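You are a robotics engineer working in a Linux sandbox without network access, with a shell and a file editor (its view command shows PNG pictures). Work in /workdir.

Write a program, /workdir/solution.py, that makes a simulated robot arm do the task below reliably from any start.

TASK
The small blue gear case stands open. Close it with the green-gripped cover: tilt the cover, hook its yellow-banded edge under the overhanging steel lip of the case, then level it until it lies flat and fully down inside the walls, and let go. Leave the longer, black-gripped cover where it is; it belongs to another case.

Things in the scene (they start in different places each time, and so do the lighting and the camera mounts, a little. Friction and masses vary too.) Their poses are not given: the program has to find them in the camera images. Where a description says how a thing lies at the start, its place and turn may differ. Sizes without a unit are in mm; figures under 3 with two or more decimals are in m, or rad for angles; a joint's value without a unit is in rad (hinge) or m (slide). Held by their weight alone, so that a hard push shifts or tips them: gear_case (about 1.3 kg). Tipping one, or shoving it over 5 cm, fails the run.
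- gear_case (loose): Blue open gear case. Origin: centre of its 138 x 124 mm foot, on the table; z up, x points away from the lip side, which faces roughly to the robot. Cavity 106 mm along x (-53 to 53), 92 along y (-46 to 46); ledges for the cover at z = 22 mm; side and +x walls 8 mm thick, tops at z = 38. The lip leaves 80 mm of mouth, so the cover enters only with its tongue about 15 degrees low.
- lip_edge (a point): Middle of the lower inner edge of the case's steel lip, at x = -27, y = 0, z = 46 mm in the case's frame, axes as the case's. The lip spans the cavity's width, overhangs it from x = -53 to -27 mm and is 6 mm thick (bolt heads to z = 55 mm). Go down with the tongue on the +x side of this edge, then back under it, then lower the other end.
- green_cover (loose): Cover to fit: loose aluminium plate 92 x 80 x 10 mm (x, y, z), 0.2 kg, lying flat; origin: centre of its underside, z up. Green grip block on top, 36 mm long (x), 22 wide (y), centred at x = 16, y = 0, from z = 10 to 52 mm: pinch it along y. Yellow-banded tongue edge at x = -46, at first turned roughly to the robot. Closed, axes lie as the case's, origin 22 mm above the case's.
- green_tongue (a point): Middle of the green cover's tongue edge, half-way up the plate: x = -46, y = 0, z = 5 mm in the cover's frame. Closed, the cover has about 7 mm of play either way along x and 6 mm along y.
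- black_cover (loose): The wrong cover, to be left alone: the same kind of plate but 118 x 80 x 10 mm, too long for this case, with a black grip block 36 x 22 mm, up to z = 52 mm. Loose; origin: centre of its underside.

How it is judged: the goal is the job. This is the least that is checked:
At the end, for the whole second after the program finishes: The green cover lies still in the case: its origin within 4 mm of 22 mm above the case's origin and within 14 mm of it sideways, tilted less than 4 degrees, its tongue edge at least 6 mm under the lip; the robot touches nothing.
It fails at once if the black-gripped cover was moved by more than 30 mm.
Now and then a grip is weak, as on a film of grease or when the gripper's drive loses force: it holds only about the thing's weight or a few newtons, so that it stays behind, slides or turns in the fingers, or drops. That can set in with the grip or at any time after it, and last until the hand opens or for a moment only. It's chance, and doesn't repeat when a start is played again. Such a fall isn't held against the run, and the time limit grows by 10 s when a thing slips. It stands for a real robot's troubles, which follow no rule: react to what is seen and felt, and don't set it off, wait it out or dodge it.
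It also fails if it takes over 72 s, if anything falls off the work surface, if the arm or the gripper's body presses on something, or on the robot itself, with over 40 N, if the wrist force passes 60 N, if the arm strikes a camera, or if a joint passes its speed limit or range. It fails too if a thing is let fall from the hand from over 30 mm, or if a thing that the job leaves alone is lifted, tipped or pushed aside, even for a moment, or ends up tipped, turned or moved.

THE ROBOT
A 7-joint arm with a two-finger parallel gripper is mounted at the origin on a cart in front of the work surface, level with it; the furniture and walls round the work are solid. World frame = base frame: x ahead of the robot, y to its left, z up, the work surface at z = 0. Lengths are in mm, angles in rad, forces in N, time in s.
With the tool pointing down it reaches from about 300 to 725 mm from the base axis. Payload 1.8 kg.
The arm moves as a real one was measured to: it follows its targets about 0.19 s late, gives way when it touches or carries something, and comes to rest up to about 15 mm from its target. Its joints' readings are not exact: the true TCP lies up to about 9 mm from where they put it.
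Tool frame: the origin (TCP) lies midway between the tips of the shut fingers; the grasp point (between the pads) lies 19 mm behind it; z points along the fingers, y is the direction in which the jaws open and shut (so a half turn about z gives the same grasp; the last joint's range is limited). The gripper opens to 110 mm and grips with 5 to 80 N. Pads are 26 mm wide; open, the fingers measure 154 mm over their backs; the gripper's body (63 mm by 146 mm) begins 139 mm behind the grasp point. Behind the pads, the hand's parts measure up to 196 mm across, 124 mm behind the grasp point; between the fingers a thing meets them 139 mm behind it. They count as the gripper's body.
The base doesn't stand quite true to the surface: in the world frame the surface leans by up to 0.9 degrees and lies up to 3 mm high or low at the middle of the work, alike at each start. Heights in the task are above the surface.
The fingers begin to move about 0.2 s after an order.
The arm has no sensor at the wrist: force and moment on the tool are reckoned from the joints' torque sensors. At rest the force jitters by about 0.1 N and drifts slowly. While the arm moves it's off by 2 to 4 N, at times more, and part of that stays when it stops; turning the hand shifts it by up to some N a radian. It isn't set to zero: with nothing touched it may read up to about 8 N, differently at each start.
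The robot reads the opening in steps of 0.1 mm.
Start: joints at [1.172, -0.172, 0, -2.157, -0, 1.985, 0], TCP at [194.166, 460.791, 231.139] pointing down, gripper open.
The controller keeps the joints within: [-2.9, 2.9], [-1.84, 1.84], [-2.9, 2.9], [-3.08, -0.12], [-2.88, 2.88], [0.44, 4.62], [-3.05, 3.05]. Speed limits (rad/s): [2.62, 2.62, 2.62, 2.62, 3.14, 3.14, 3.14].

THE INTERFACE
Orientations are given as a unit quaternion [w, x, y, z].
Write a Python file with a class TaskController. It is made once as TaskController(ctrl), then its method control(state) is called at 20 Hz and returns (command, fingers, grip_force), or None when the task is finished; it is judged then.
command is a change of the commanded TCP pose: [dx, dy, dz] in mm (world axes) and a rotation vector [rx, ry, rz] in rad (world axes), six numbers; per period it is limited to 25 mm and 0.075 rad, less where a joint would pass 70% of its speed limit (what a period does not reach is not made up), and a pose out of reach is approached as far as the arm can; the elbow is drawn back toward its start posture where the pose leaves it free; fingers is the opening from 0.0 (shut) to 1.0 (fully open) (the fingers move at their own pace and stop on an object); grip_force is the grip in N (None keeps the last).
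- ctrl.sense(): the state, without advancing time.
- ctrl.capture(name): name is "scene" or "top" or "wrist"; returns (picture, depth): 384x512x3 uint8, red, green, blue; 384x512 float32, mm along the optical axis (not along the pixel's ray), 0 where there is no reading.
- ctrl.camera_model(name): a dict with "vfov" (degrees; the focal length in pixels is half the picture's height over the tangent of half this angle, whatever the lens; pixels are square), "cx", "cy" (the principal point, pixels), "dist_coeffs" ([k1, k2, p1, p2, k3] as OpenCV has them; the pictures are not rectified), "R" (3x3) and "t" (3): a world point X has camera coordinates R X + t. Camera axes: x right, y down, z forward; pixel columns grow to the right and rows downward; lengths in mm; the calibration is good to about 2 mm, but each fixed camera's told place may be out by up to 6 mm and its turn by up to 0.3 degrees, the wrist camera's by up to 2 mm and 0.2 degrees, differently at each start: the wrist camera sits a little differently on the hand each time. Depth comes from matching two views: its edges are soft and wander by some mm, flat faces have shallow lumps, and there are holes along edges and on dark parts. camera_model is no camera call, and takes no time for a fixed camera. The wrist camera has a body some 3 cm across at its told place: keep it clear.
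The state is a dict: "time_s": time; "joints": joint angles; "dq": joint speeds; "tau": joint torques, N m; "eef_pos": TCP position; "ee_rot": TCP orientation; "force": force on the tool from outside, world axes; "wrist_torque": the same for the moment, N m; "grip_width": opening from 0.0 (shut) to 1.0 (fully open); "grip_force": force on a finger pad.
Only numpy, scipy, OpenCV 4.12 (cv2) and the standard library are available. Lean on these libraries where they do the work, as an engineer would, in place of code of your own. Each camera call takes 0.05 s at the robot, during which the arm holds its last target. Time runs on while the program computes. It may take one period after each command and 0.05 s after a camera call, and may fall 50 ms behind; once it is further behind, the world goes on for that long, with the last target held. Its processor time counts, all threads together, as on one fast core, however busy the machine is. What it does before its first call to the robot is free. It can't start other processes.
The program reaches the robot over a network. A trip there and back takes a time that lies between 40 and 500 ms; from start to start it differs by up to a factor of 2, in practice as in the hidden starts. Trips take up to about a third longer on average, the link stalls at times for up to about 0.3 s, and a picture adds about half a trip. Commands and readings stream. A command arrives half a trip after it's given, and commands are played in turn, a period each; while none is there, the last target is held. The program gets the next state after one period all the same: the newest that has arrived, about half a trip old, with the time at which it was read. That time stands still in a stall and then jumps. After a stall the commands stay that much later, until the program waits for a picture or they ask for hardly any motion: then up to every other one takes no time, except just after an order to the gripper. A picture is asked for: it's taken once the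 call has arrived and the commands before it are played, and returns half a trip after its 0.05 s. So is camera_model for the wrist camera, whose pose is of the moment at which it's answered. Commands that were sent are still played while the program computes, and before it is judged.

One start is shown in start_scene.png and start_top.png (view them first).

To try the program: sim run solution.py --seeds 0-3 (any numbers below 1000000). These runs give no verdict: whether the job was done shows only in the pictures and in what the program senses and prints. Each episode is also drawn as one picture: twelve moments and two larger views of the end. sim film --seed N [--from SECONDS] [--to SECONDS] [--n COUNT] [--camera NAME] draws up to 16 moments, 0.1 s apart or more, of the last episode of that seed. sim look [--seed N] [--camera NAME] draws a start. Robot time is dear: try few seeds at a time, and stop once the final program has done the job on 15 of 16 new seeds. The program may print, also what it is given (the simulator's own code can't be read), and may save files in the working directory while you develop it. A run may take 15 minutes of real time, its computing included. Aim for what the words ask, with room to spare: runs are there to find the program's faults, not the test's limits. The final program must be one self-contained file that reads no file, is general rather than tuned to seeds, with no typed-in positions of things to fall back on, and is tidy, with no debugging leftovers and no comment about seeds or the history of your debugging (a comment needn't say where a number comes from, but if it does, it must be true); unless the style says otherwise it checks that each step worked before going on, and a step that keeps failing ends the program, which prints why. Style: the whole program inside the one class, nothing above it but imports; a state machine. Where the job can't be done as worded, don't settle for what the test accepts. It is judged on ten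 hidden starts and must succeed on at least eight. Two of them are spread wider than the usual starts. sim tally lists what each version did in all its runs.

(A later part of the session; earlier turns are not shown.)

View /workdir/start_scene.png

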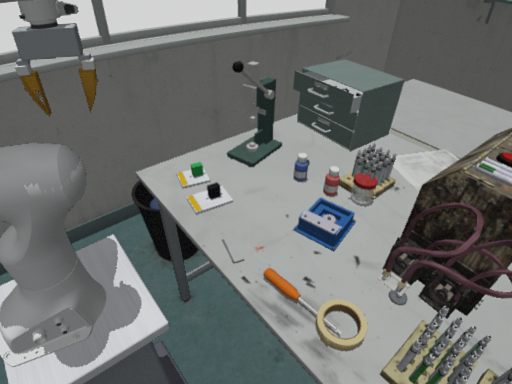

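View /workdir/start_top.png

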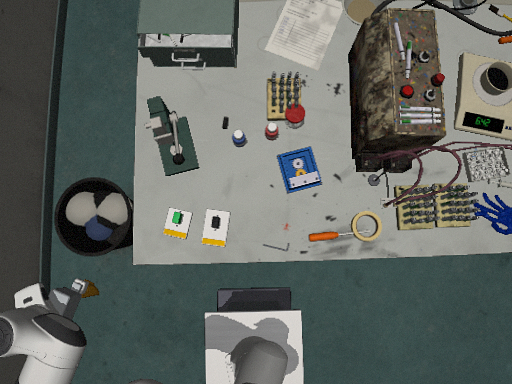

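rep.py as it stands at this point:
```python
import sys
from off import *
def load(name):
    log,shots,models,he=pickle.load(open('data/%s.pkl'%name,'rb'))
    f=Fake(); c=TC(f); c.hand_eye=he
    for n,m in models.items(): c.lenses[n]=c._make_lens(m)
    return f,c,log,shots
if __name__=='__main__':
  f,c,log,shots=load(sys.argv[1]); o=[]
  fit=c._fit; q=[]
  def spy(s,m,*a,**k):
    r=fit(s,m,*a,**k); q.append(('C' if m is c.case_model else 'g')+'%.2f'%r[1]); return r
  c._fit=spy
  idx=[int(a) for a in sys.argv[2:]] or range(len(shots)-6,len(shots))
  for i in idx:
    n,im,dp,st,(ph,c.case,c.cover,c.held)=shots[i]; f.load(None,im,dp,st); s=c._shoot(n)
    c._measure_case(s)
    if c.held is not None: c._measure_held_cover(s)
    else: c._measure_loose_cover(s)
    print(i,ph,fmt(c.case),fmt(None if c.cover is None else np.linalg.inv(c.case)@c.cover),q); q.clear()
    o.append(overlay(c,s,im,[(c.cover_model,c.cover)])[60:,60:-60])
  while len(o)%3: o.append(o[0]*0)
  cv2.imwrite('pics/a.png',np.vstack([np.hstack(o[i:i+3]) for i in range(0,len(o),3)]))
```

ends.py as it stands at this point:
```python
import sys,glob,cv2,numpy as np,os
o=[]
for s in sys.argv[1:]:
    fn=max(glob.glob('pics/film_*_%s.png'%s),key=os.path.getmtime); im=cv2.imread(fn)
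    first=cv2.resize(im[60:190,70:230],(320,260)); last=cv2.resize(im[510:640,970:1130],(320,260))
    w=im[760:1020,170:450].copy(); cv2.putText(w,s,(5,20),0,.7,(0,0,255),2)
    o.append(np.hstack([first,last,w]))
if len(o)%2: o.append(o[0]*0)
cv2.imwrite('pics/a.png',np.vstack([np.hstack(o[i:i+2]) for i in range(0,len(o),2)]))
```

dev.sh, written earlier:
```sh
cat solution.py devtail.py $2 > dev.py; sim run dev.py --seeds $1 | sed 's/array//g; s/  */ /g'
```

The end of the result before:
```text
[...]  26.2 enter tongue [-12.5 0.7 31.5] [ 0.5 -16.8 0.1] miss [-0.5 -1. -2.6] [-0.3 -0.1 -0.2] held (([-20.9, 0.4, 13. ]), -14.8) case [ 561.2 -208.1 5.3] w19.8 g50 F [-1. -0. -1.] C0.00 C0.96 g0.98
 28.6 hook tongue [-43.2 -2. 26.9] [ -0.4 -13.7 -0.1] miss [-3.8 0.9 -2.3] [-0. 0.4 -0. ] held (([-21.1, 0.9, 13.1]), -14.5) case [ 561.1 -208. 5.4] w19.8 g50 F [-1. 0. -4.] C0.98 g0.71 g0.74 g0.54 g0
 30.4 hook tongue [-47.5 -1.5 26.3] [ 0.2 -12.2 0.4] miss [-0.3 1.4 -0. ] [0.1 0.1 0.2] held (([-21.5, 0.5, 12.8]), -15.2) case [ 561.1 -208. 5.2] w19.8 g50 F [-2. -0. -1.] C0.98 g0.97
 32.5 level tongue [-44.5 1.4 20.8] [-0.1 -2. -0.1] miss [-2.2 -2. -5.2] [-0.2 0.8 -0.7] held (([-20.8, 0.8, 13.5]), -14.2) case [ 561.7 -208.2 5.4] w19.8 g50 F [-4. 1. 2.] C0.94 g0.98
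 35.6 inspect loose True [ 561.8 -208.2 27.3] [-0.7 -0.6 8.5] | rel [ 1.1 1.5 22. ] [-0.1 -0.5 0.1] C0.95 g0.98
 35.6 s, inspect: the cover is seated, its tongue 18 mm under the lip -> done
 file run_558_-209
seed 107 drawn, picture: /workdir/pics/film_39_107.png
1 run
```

```bash
cd /workdir; python3 rep.py run_558_-209 7 8 9
```

View /workdir/pics/a.png

```text
7 enter [ 561.2 -208.1    5.3] [-0.3 -0.1  8.7] [31.5  0.8 44.8] [  0.5 -16.8   0.1] ['C0.00', 'C0.96', 'g0.98']
8 hook [ 561.1 -208.     5.4] [-0.4 -0.   8.7] [ 1.5 -2.1 37.8] [ -0.4 -13.7  -0.1] ['C0.98', 'g0.71', 'g0.74', 'g0.54', 'g0.74', 'g0.74', 'g0.74', 'g0.53', 'g0.74', 'g0.00', 'g0.00', 'g0.00', 'g0.52']
9 hook [ 561.1 -208.     5.2] [-0.4 -0.1  8.7] [-2.5 -1.2 36.1] [  0.2 -12.2   0.4] ['C0.98', 'g0.97']
```

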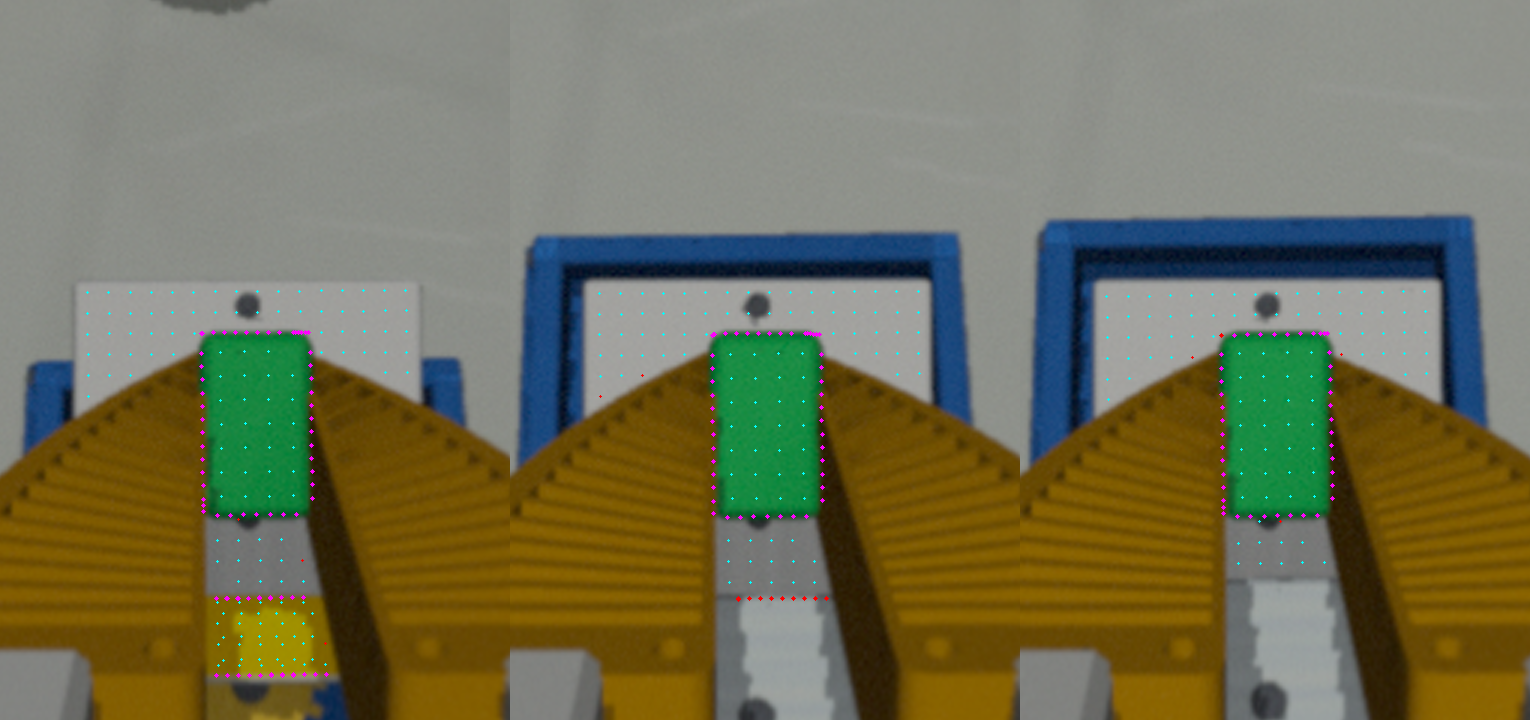

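```bash
cd /workdir; cat > inj2.py <<'E'


_Dev = TaskController
class TaskController(_Dev):
    n=0
    def _place(s,stage,*a,**k):
        r=yield from super()._place(stage,*a,**k)
        if stage is s.HOOKED and s.n==0 or stage is s.IN_MOUTH and s.n==1:
            s.n+=1; return False
        return r
E
bash dev.sh 112 inj2.py | cut -c1-130
```

```text
seed 112: ran (48.27 s, 0.37 s of it while the program computed)
 peaks (forces smoothed over 0.04 s; joint_speed as a share of its limit): {'wrist_N': 7.19, 'joint_speed': 0.3}
 printed:
 trip 0.18 case [ 563. -150.7 1.6] [ 0. 0. -17.7] cover [476.5 16. 3.5] [ 0. 0. -38.4]
 6.3 inspect loose True [483.9 5.5 7.1] [ -0.1 -0.8 -34. ] | rel [-122.8 124.8 5.5] [ -0.1 -0.8 -16.3] g0.98
 9.5 grasp tongue [-170.1 136.5 4.9] [ 0. -0.5 -15.7] miss [ 1.4 -0.3 0.8] [-0.1 -0.1 0.2] held (([-12.4, 1.1, 15.4]), -0.2) case 
 11.1 lift tongue [-167.2 138.6 68.4] [ 0.4 -0.6 -15.2] miss [-2.3 -1.9 -2.9] [-0.4 0.1 -0.1] held (([-12.3, 1.2, 15.5]), -0.1) ca
 13.4 carry tongue [-80.6 1.1 83.9] [-0.2 0.1 -0.5] miss [-1.4 -0.1 2.2] [0.2 0. 0.2] held (([-12.2, 1.1, 15.5]), -0.2) case [ 563
 16.5 enter tongue [-13.5 1.5 49.8] [ 0.6 -16.8 -0.6] miss [ 0.7 -4.2 2. ] [-0.9 -0.1 0.4] held (([-12.5, 1.2, 15.6]), -0.2) case 
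 18.1 enter tongue [-15.6 -1. 26.6] [ 0.5 -16.8 -0.5] miss [2.9 0. 2.4] [-0.6 -0.2 0.4] held (([-12.5, 1.2, 15.5]), -0.1) case [ 5
 19.7 hook tongue [-46.3 1.3 24.9] [ 0.7 -12.5 -0.3] miss [-0.8 -0.3 0.9] [-0.6 0.2 0.3] held (([-12.9, 1.2, 15.4]), -0.5) case [ 
 19.7 s, hook: the tongue did not go under the lip -> back_out
 23.6 carry tongue [-80.4 5. 84.1] [ 0.8 -0.4 -0. ] miss [-2.2 -4.2 1.4] [-0.8 0.3 -0.1] held (([-12.3, 1.2, 15.5]), -0.2) case [ 
 26.3 enter tongue [-13. 0.6 50. ] [ 0.3 -17. -0. ] miss [ 0.5 -4.2 1.9] [-0.8 -0.1 -0.5] held (([-12.4, 1.3, 15.4]), -0.0) case [
 27.8 enter tongue [-15.5 -1.6 26.7] [ 0.4 -16.6 -0.5] miss [2.9 0.7 2.1] [-0.3 -0.2 0.2] held (([-12.5, 1.1, 15.5]), -0.1) case [
 27.8 s, enter: the tongue did not go into the mouth -> set_down
 33.7 inspect loose True [ 597.9 -174.4 39.7] [ -0.4 -14.1 -17. ] | rel [33.6 0.5 33.2] [ 0.4 -13.5 -0.9] C0.94 g0.96
 38.2 grasp tongue [-12.7 0.4 22.6] [ 0.2 -13.5 -0.1] miss [ 0.1 -1.3 -0.9] [-0.2 0. -0.2] held (([-12.3, 1.4, 16.5]), 0.1) case [
 39.8 hook tongue [-47.7 -5. 25.1] [ 0. -11.8 -0.3] miss [ 0.1 -0.4 1.2] [-0.3 -0.1 0. ] held (([-13.1, 1.2, 15.9]), -0.9) case [ 
 41.1 hook tongue [-46.6 -3.9 24.2] [ -0.2 -13.1 -0. ] miss [0.7 3.6 0.8] [ 0.1 -0.1 -0. ] held (([-13.1, 1.1, 16.1]), -0.8) case 
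 42.3 hook tongue [-45.3 -1.9 25.1] [ -0.1 -13.8 0.7] miss [-0.8 1.4 -0.4] [ 0.1 0.2 -0.1] held (([-12.7, 1.2, 16.4]), -0.2) case 
 44.1 level tongue [-46.3 0.1 22.3] [-0.2 -0.2 0.5] miss [-0.6 2.4 -4. ] [ 0.6 0.4 -0.7] held (([-12.6, 1.2, 16.1]), -0.7) case [ 
 46.8 inspect loose True [ 566.4 -163.5 28.6] [ -0.4 -0.5 -17.3] | rel [ 0.1 1.1 22.2] [ 0.3 -0. -1. ] C0.97 g0.97
 46.8 s, inspect: the cover is seated, its tongue 19 mm under the lip -> done
 file run_562_-150
seed 112 drawn, picture: /workdir/pics/film_40_112.png
1 run
```

```bash
cd /workdir; md5sum solution.py; for r in 200-203 204-207; do sim run solution.py --seeds $r | grep -v -e drawn -e printed | sed 's/peaks.*limit)://'; done; python3 ends.py $(seq 200 207)
```

View /workdir/pics/a.png

```text
db813d6b9e869add53d329d7032d492e  solution.py
seed 200: ran (29.25 s, 0.17 s of it while the program computed)
   {'wrist_N': 4.09, 'joint_speed': 0.23}
    27.7 s, inspect: the cover is seated, its tongue 19 mm under the lip -> done
seed 201: ran (27.41 s, 0.12 s of it while the program computed)
   {'wrist_N': 2.95, 'joint_speed': 0.22}
    26.0 s, inspect: the cover is seated, its tongue 19 mm under the lip -> done
seed 202: ran (26.84 s, 0.17 s of it while the program computed)
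   {'wrist_N': 2.96, 'joint_speed': 0.17}
    25.4 s, inspect: the cover is seated, its tongue 19 mm under the lip -> done
seed 203: ran (28.14 s, 0.15 s of it while the program computed)
   {'wrist_N': 3.36, 'joint_speed': 0.23}
    26.7 s, inspect: the cover is seated, its tongue 19 mm under the lip -> done
4 run
seed 204: ran (29.71 s, 0.23 s of it while the program computed)
   {'wrist_N': 2.54, 'joint_speed': 0.22}
    28.2 s, inspect: the cover is seated, its tongue 19 mm under the lip -> done
seed 205: ran (30.63 s, 0.16 s of it while the program computed)
   {'wrist_N': 3.66, 'joint_speed': 0.28}
    29.2 s, inspect: the cover is seated, its tongue 21 mm under the lip -> done
seed 206: ran (31.25 s, 0.29 s of it while the program computed)
   {'wrist_N': 4.25, 'joint_speed': 0.29}
    29.7 s, inspect: the cover is seated, its tongue 21 mm under the lip -> done
seed 207: ran (38.86 s, 0.24 s of it while the program computed)
   {'wrist_N': 3.25, 'joint_speed': 0.2}
    10.6 s, lift: the cover has slipped -> set_down
    37.4 s, inspect: the cover is seated, its tongue 19 mm under the lip -> done
4 run
```

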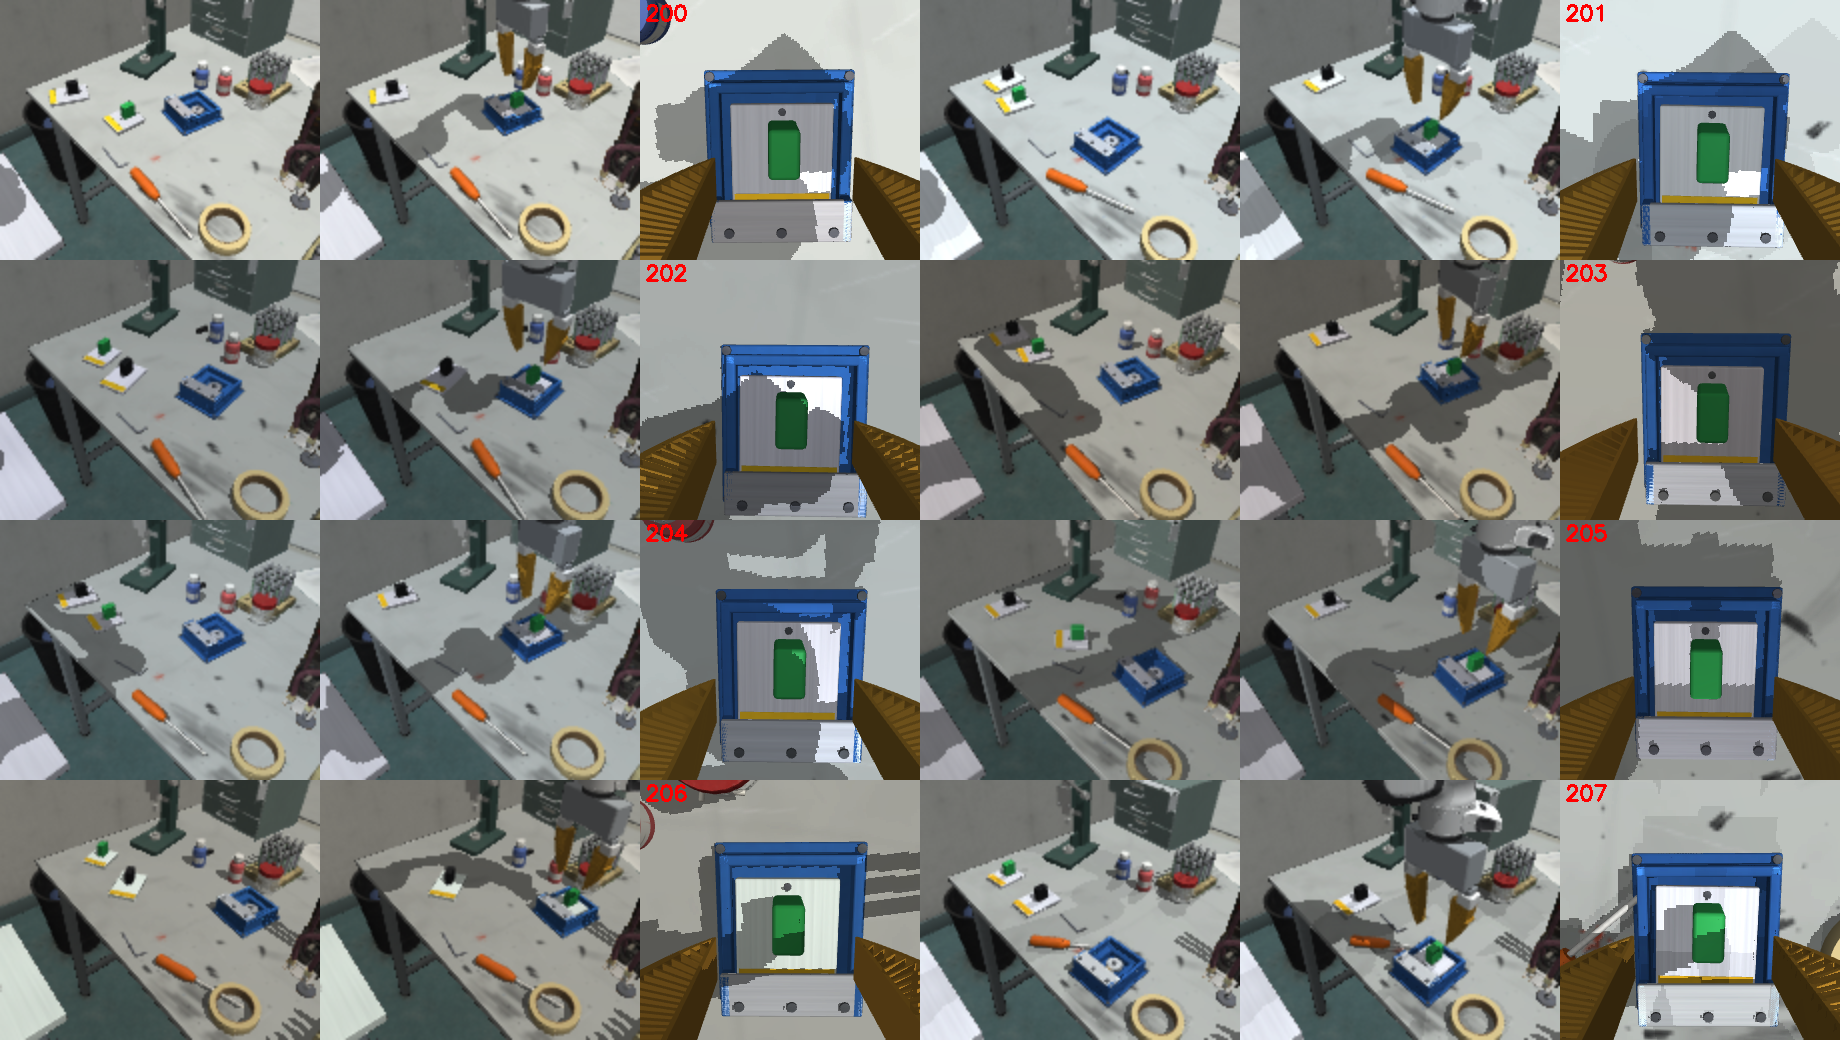

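```bash
cd /workdir; for r in 208-211 212-215; do sim run solution.py --seeds $r | grep -v -e drawn -e printed | sed 's/peaks.*limit)://'; done; python3 ends.py $(seq 208 215); md5sum solution.py; sim tally solution.py
```

View /workdir/pics/a.png

```text
seed 208: ran (31.97 s, 0.33 s of it while the program computed)
   {'wrist_N': 6.16, 'joint_speed': 0.18}
    30.5 s, inspect: the cover is seated, its tongue 21 mm under the lip -> done
seed 209: ran (33.01 s, 0.36 s of it while the program computed)
   {'wrist_N': 2.61, 'joint_speed': 0.22}
    31.5 s, inspect: the cover is seated, its tongue 20 mm under the lip -> done
seed 210: ran (29.47 s, 0.44 s of it while the program computed)
   {'wrist_N': 3.44, 'joint_speed': 0.2}
    28.0 s, inspect: the cover is seated, its tongue 18 mm under the lip -> done
seed 211: ran (43.43 s, 0.68 s of it while the program computed)
   {'wrist_N': 3.1, 'joint_speed': 0.19}
    10.2 s, grasp: the grip is weak -> search
    41.7 s, inspect: the cover is seated, its tongue 21 mm under the lip -> done
4 run
seed 212: ran (32.8 s, 0.16 s of it while the program computed)
   {'wrist_N': 2.91, 'joint_speed': 0.23}
    31.3 s, inspect: the cover is seated, its tongue 18 mm under the lip -> done
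seed 213: ran (26.02 s, 0.46 s of it while the program computed)
   {'wrist_N': 3.13, 'joint_speed': 0.23}
    24.6 s, inspect: the cover is seated, its tongue 16 mm under the lip -> done
seed 214: ran (31.81 s, 0.3 s of it while the program computed)
   {'wrist_N': 3.17, 'joint_speed': 0.29}
    30.3 s, inspect: the cover is seated, its tongue 18 mm under the lip -> done
seed 215: ran (29.8 s, 0.38 s of it while the program computed)
   {'wrist_N': 3.03, 'joint_speed': 0.28}
    28.3 s, inspect: the cover is seated, its tongue 16 mm under the lip -> done
4 run
db813d6b9e869add53d329d7032d492e  solution.py
versions 1-1: 1 runs
version 2, probe1.py: 1 runs, on seeds 0; peak wrist force 2 N, highest fall 0 mm, largest shift of a thing to be left alone 0 mm
version 3, p2.py: 1 runs, on seeds 9; peak wrist force 1 N, highest fall 0 mm, largest shift of a thing to be left alone 0 mm
version 4, dev.py: 2 runs, on seeds 0-1; peak wrist force 3 N, highest fall 0 mm, largest shift of a thing to be left alone 0 mm
version 5, dev.py: 4 runs, on seeds 7,9,14,23; peak wrist force 4 N, highest fall 3 mm, largest shift of a thing to be left alone 0 mm
version 6, dev.py: 5 runs, on seeds 4,6,17,20,23; peak wrist force 8 N, highest fall 0 mm, largest shift of a thing to be left alone 0 mm
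version 7, dev.py: 4 runs, on seeds 4,6,20,23; peak wrist force 5 N, highest fall 42 mm, largest shift of a thing to be left alone 0 mm
version 8, solution.py: 16 runs, on seeds 100-115; peak wrist force 9 N, highest fall 0 mm, largest shift of a thing to be left alone 0 mm
version 9, dev.py: 1 runs, on seeds 107; peak wrist force 9 N, highest fall 0 mm, largest shift of a thing to be left alone 0 mm
version 10, dev.py: 3 runs, on seeds 23,107,111; peak wrist force 3 N, highest fall 0 mm, largest shift of a thing to be left alone 0 mm
version 11, dev.py: 1 runs, on seeds 107; peak wrist force 2 N, highest fall 0 mm, largest shift of a thing to be left alone 0 mm
version 12, dev.py: 1 runs, on seeds 112; peak wrist force 7 N, highest fall 0 mm, largest shift of a thing to be left alone 0 mm
version 13, solution.py as it stands: 16 runs, on seeds 200-215; peak wrist force 6 N, highest fall 0 mm, largest shift of a thing to be left alone 0 mm
```

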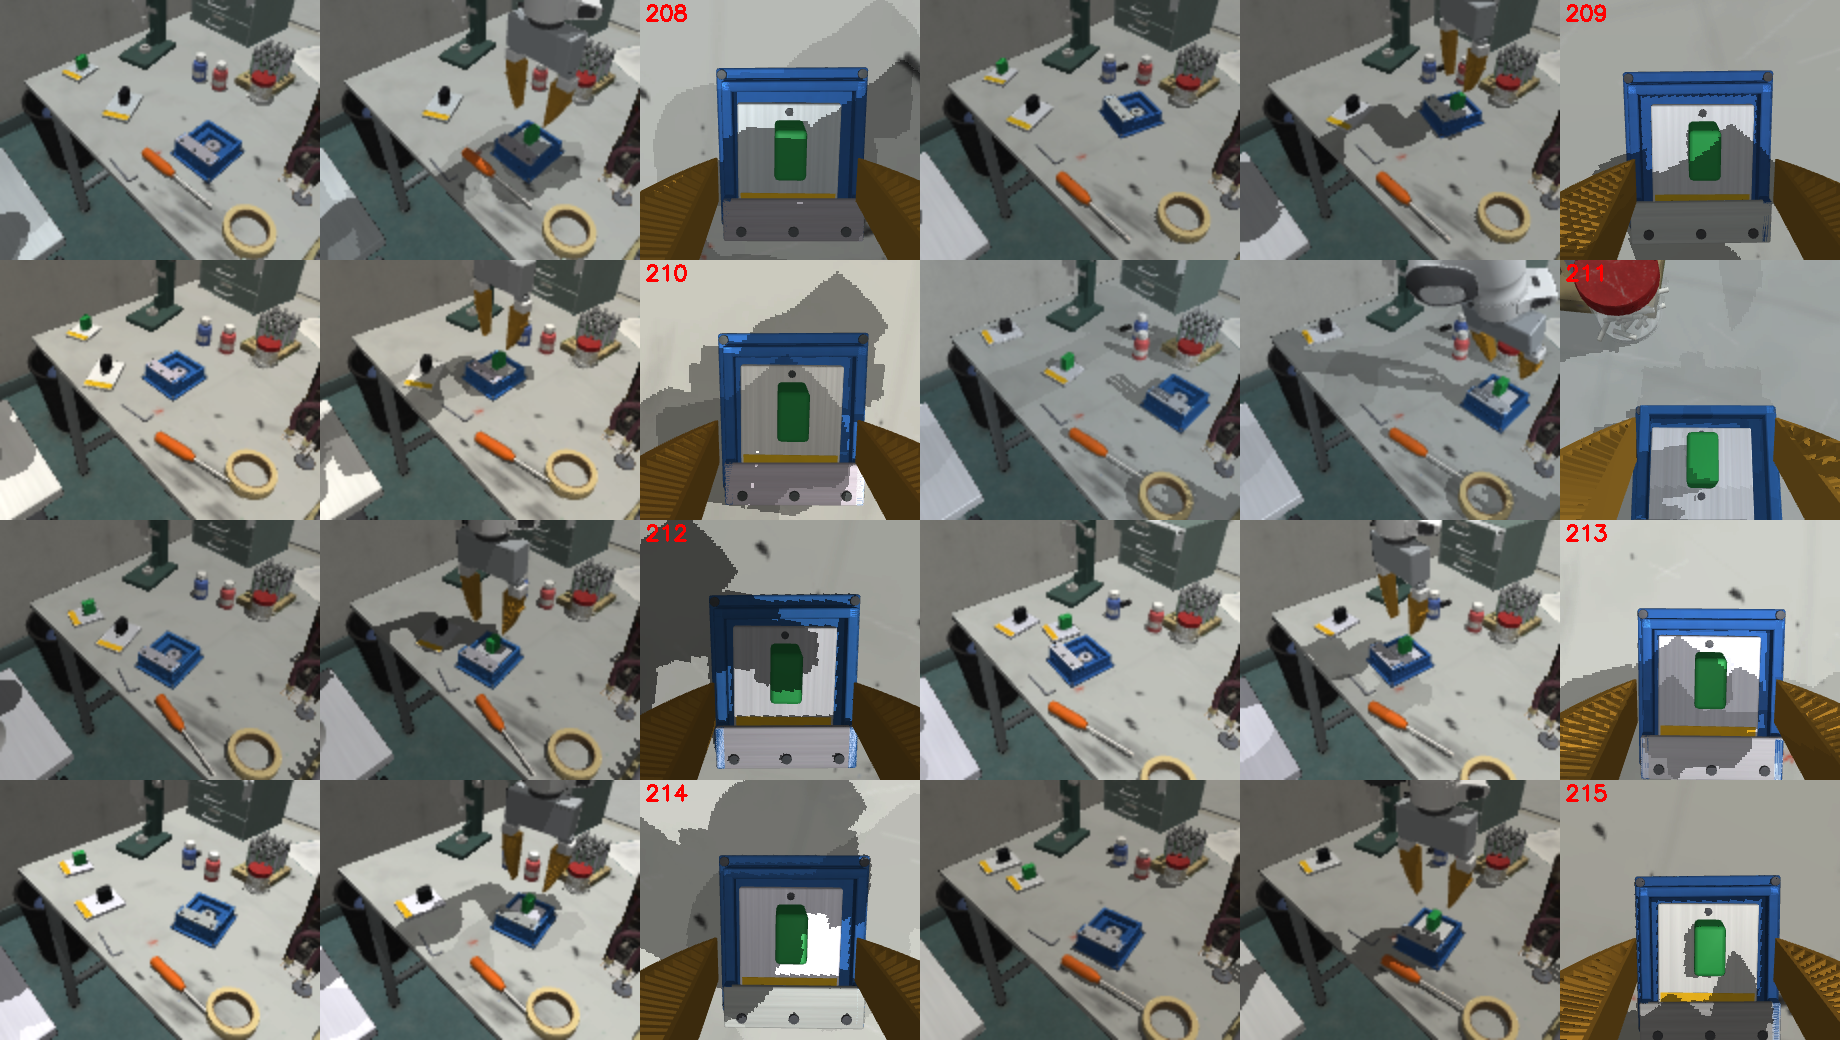

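```bash
cd /workdir; cp $(ls -t pics/film_*_211.png | head -1) pics/a.png; mkdir -p dev; for f in *.py *.sh *.txt; do [ $f != solution.py ] && mv $f dev/; done; mv data dev/; rm -rf __pycache__; ls; grep -nE "seed|open\(|pickle" solution.py; wc -l solution.py
```

View /workdir/pics/a.png

```text
dev
pics
solution.py
start_scene.png
start_top.png
883 solution.py
```

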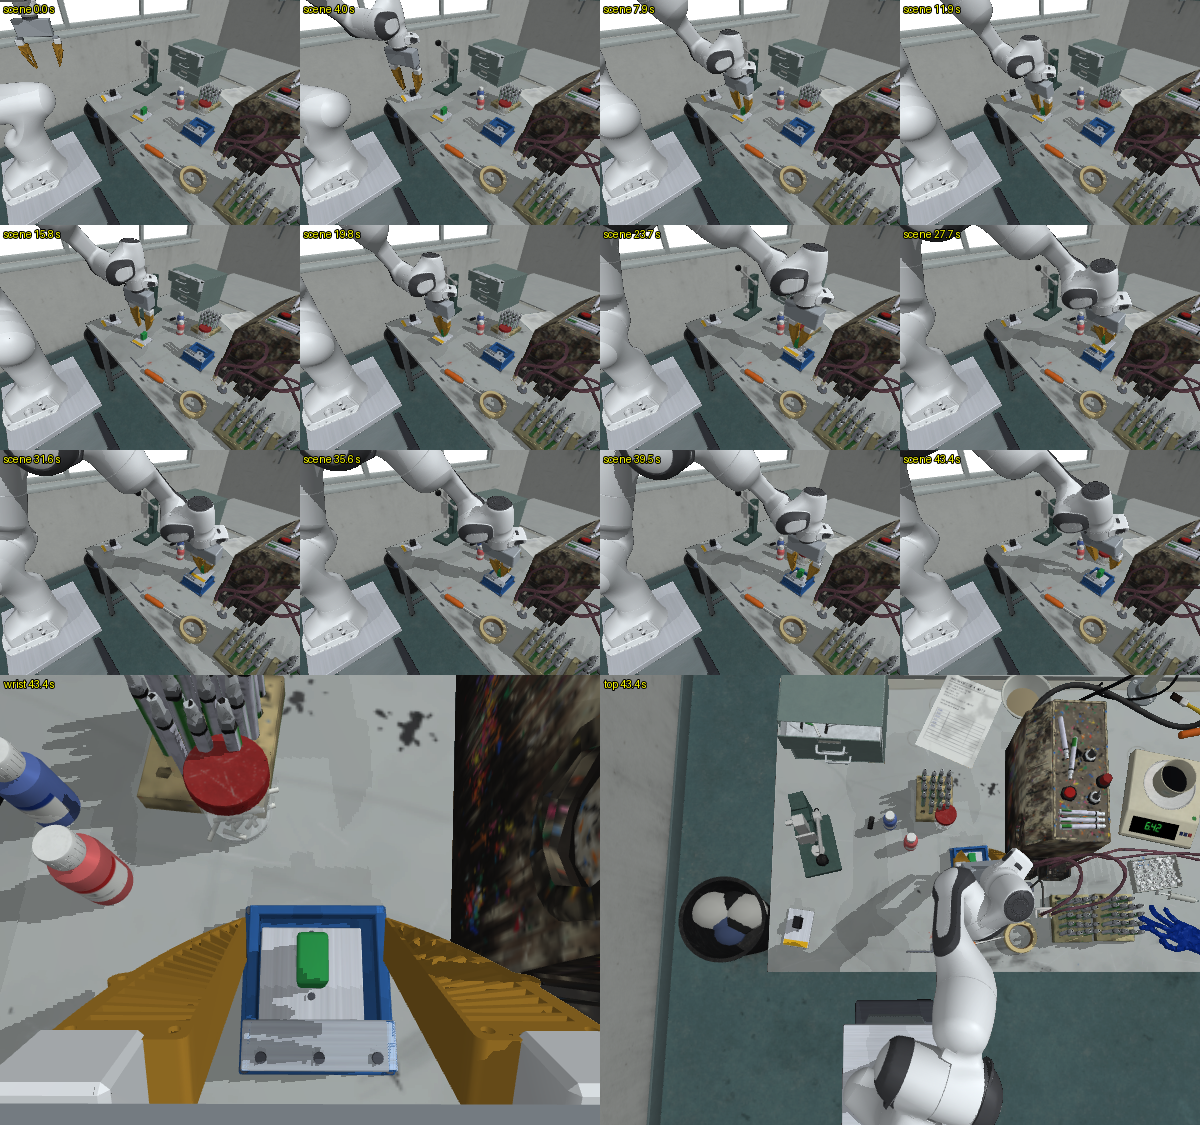

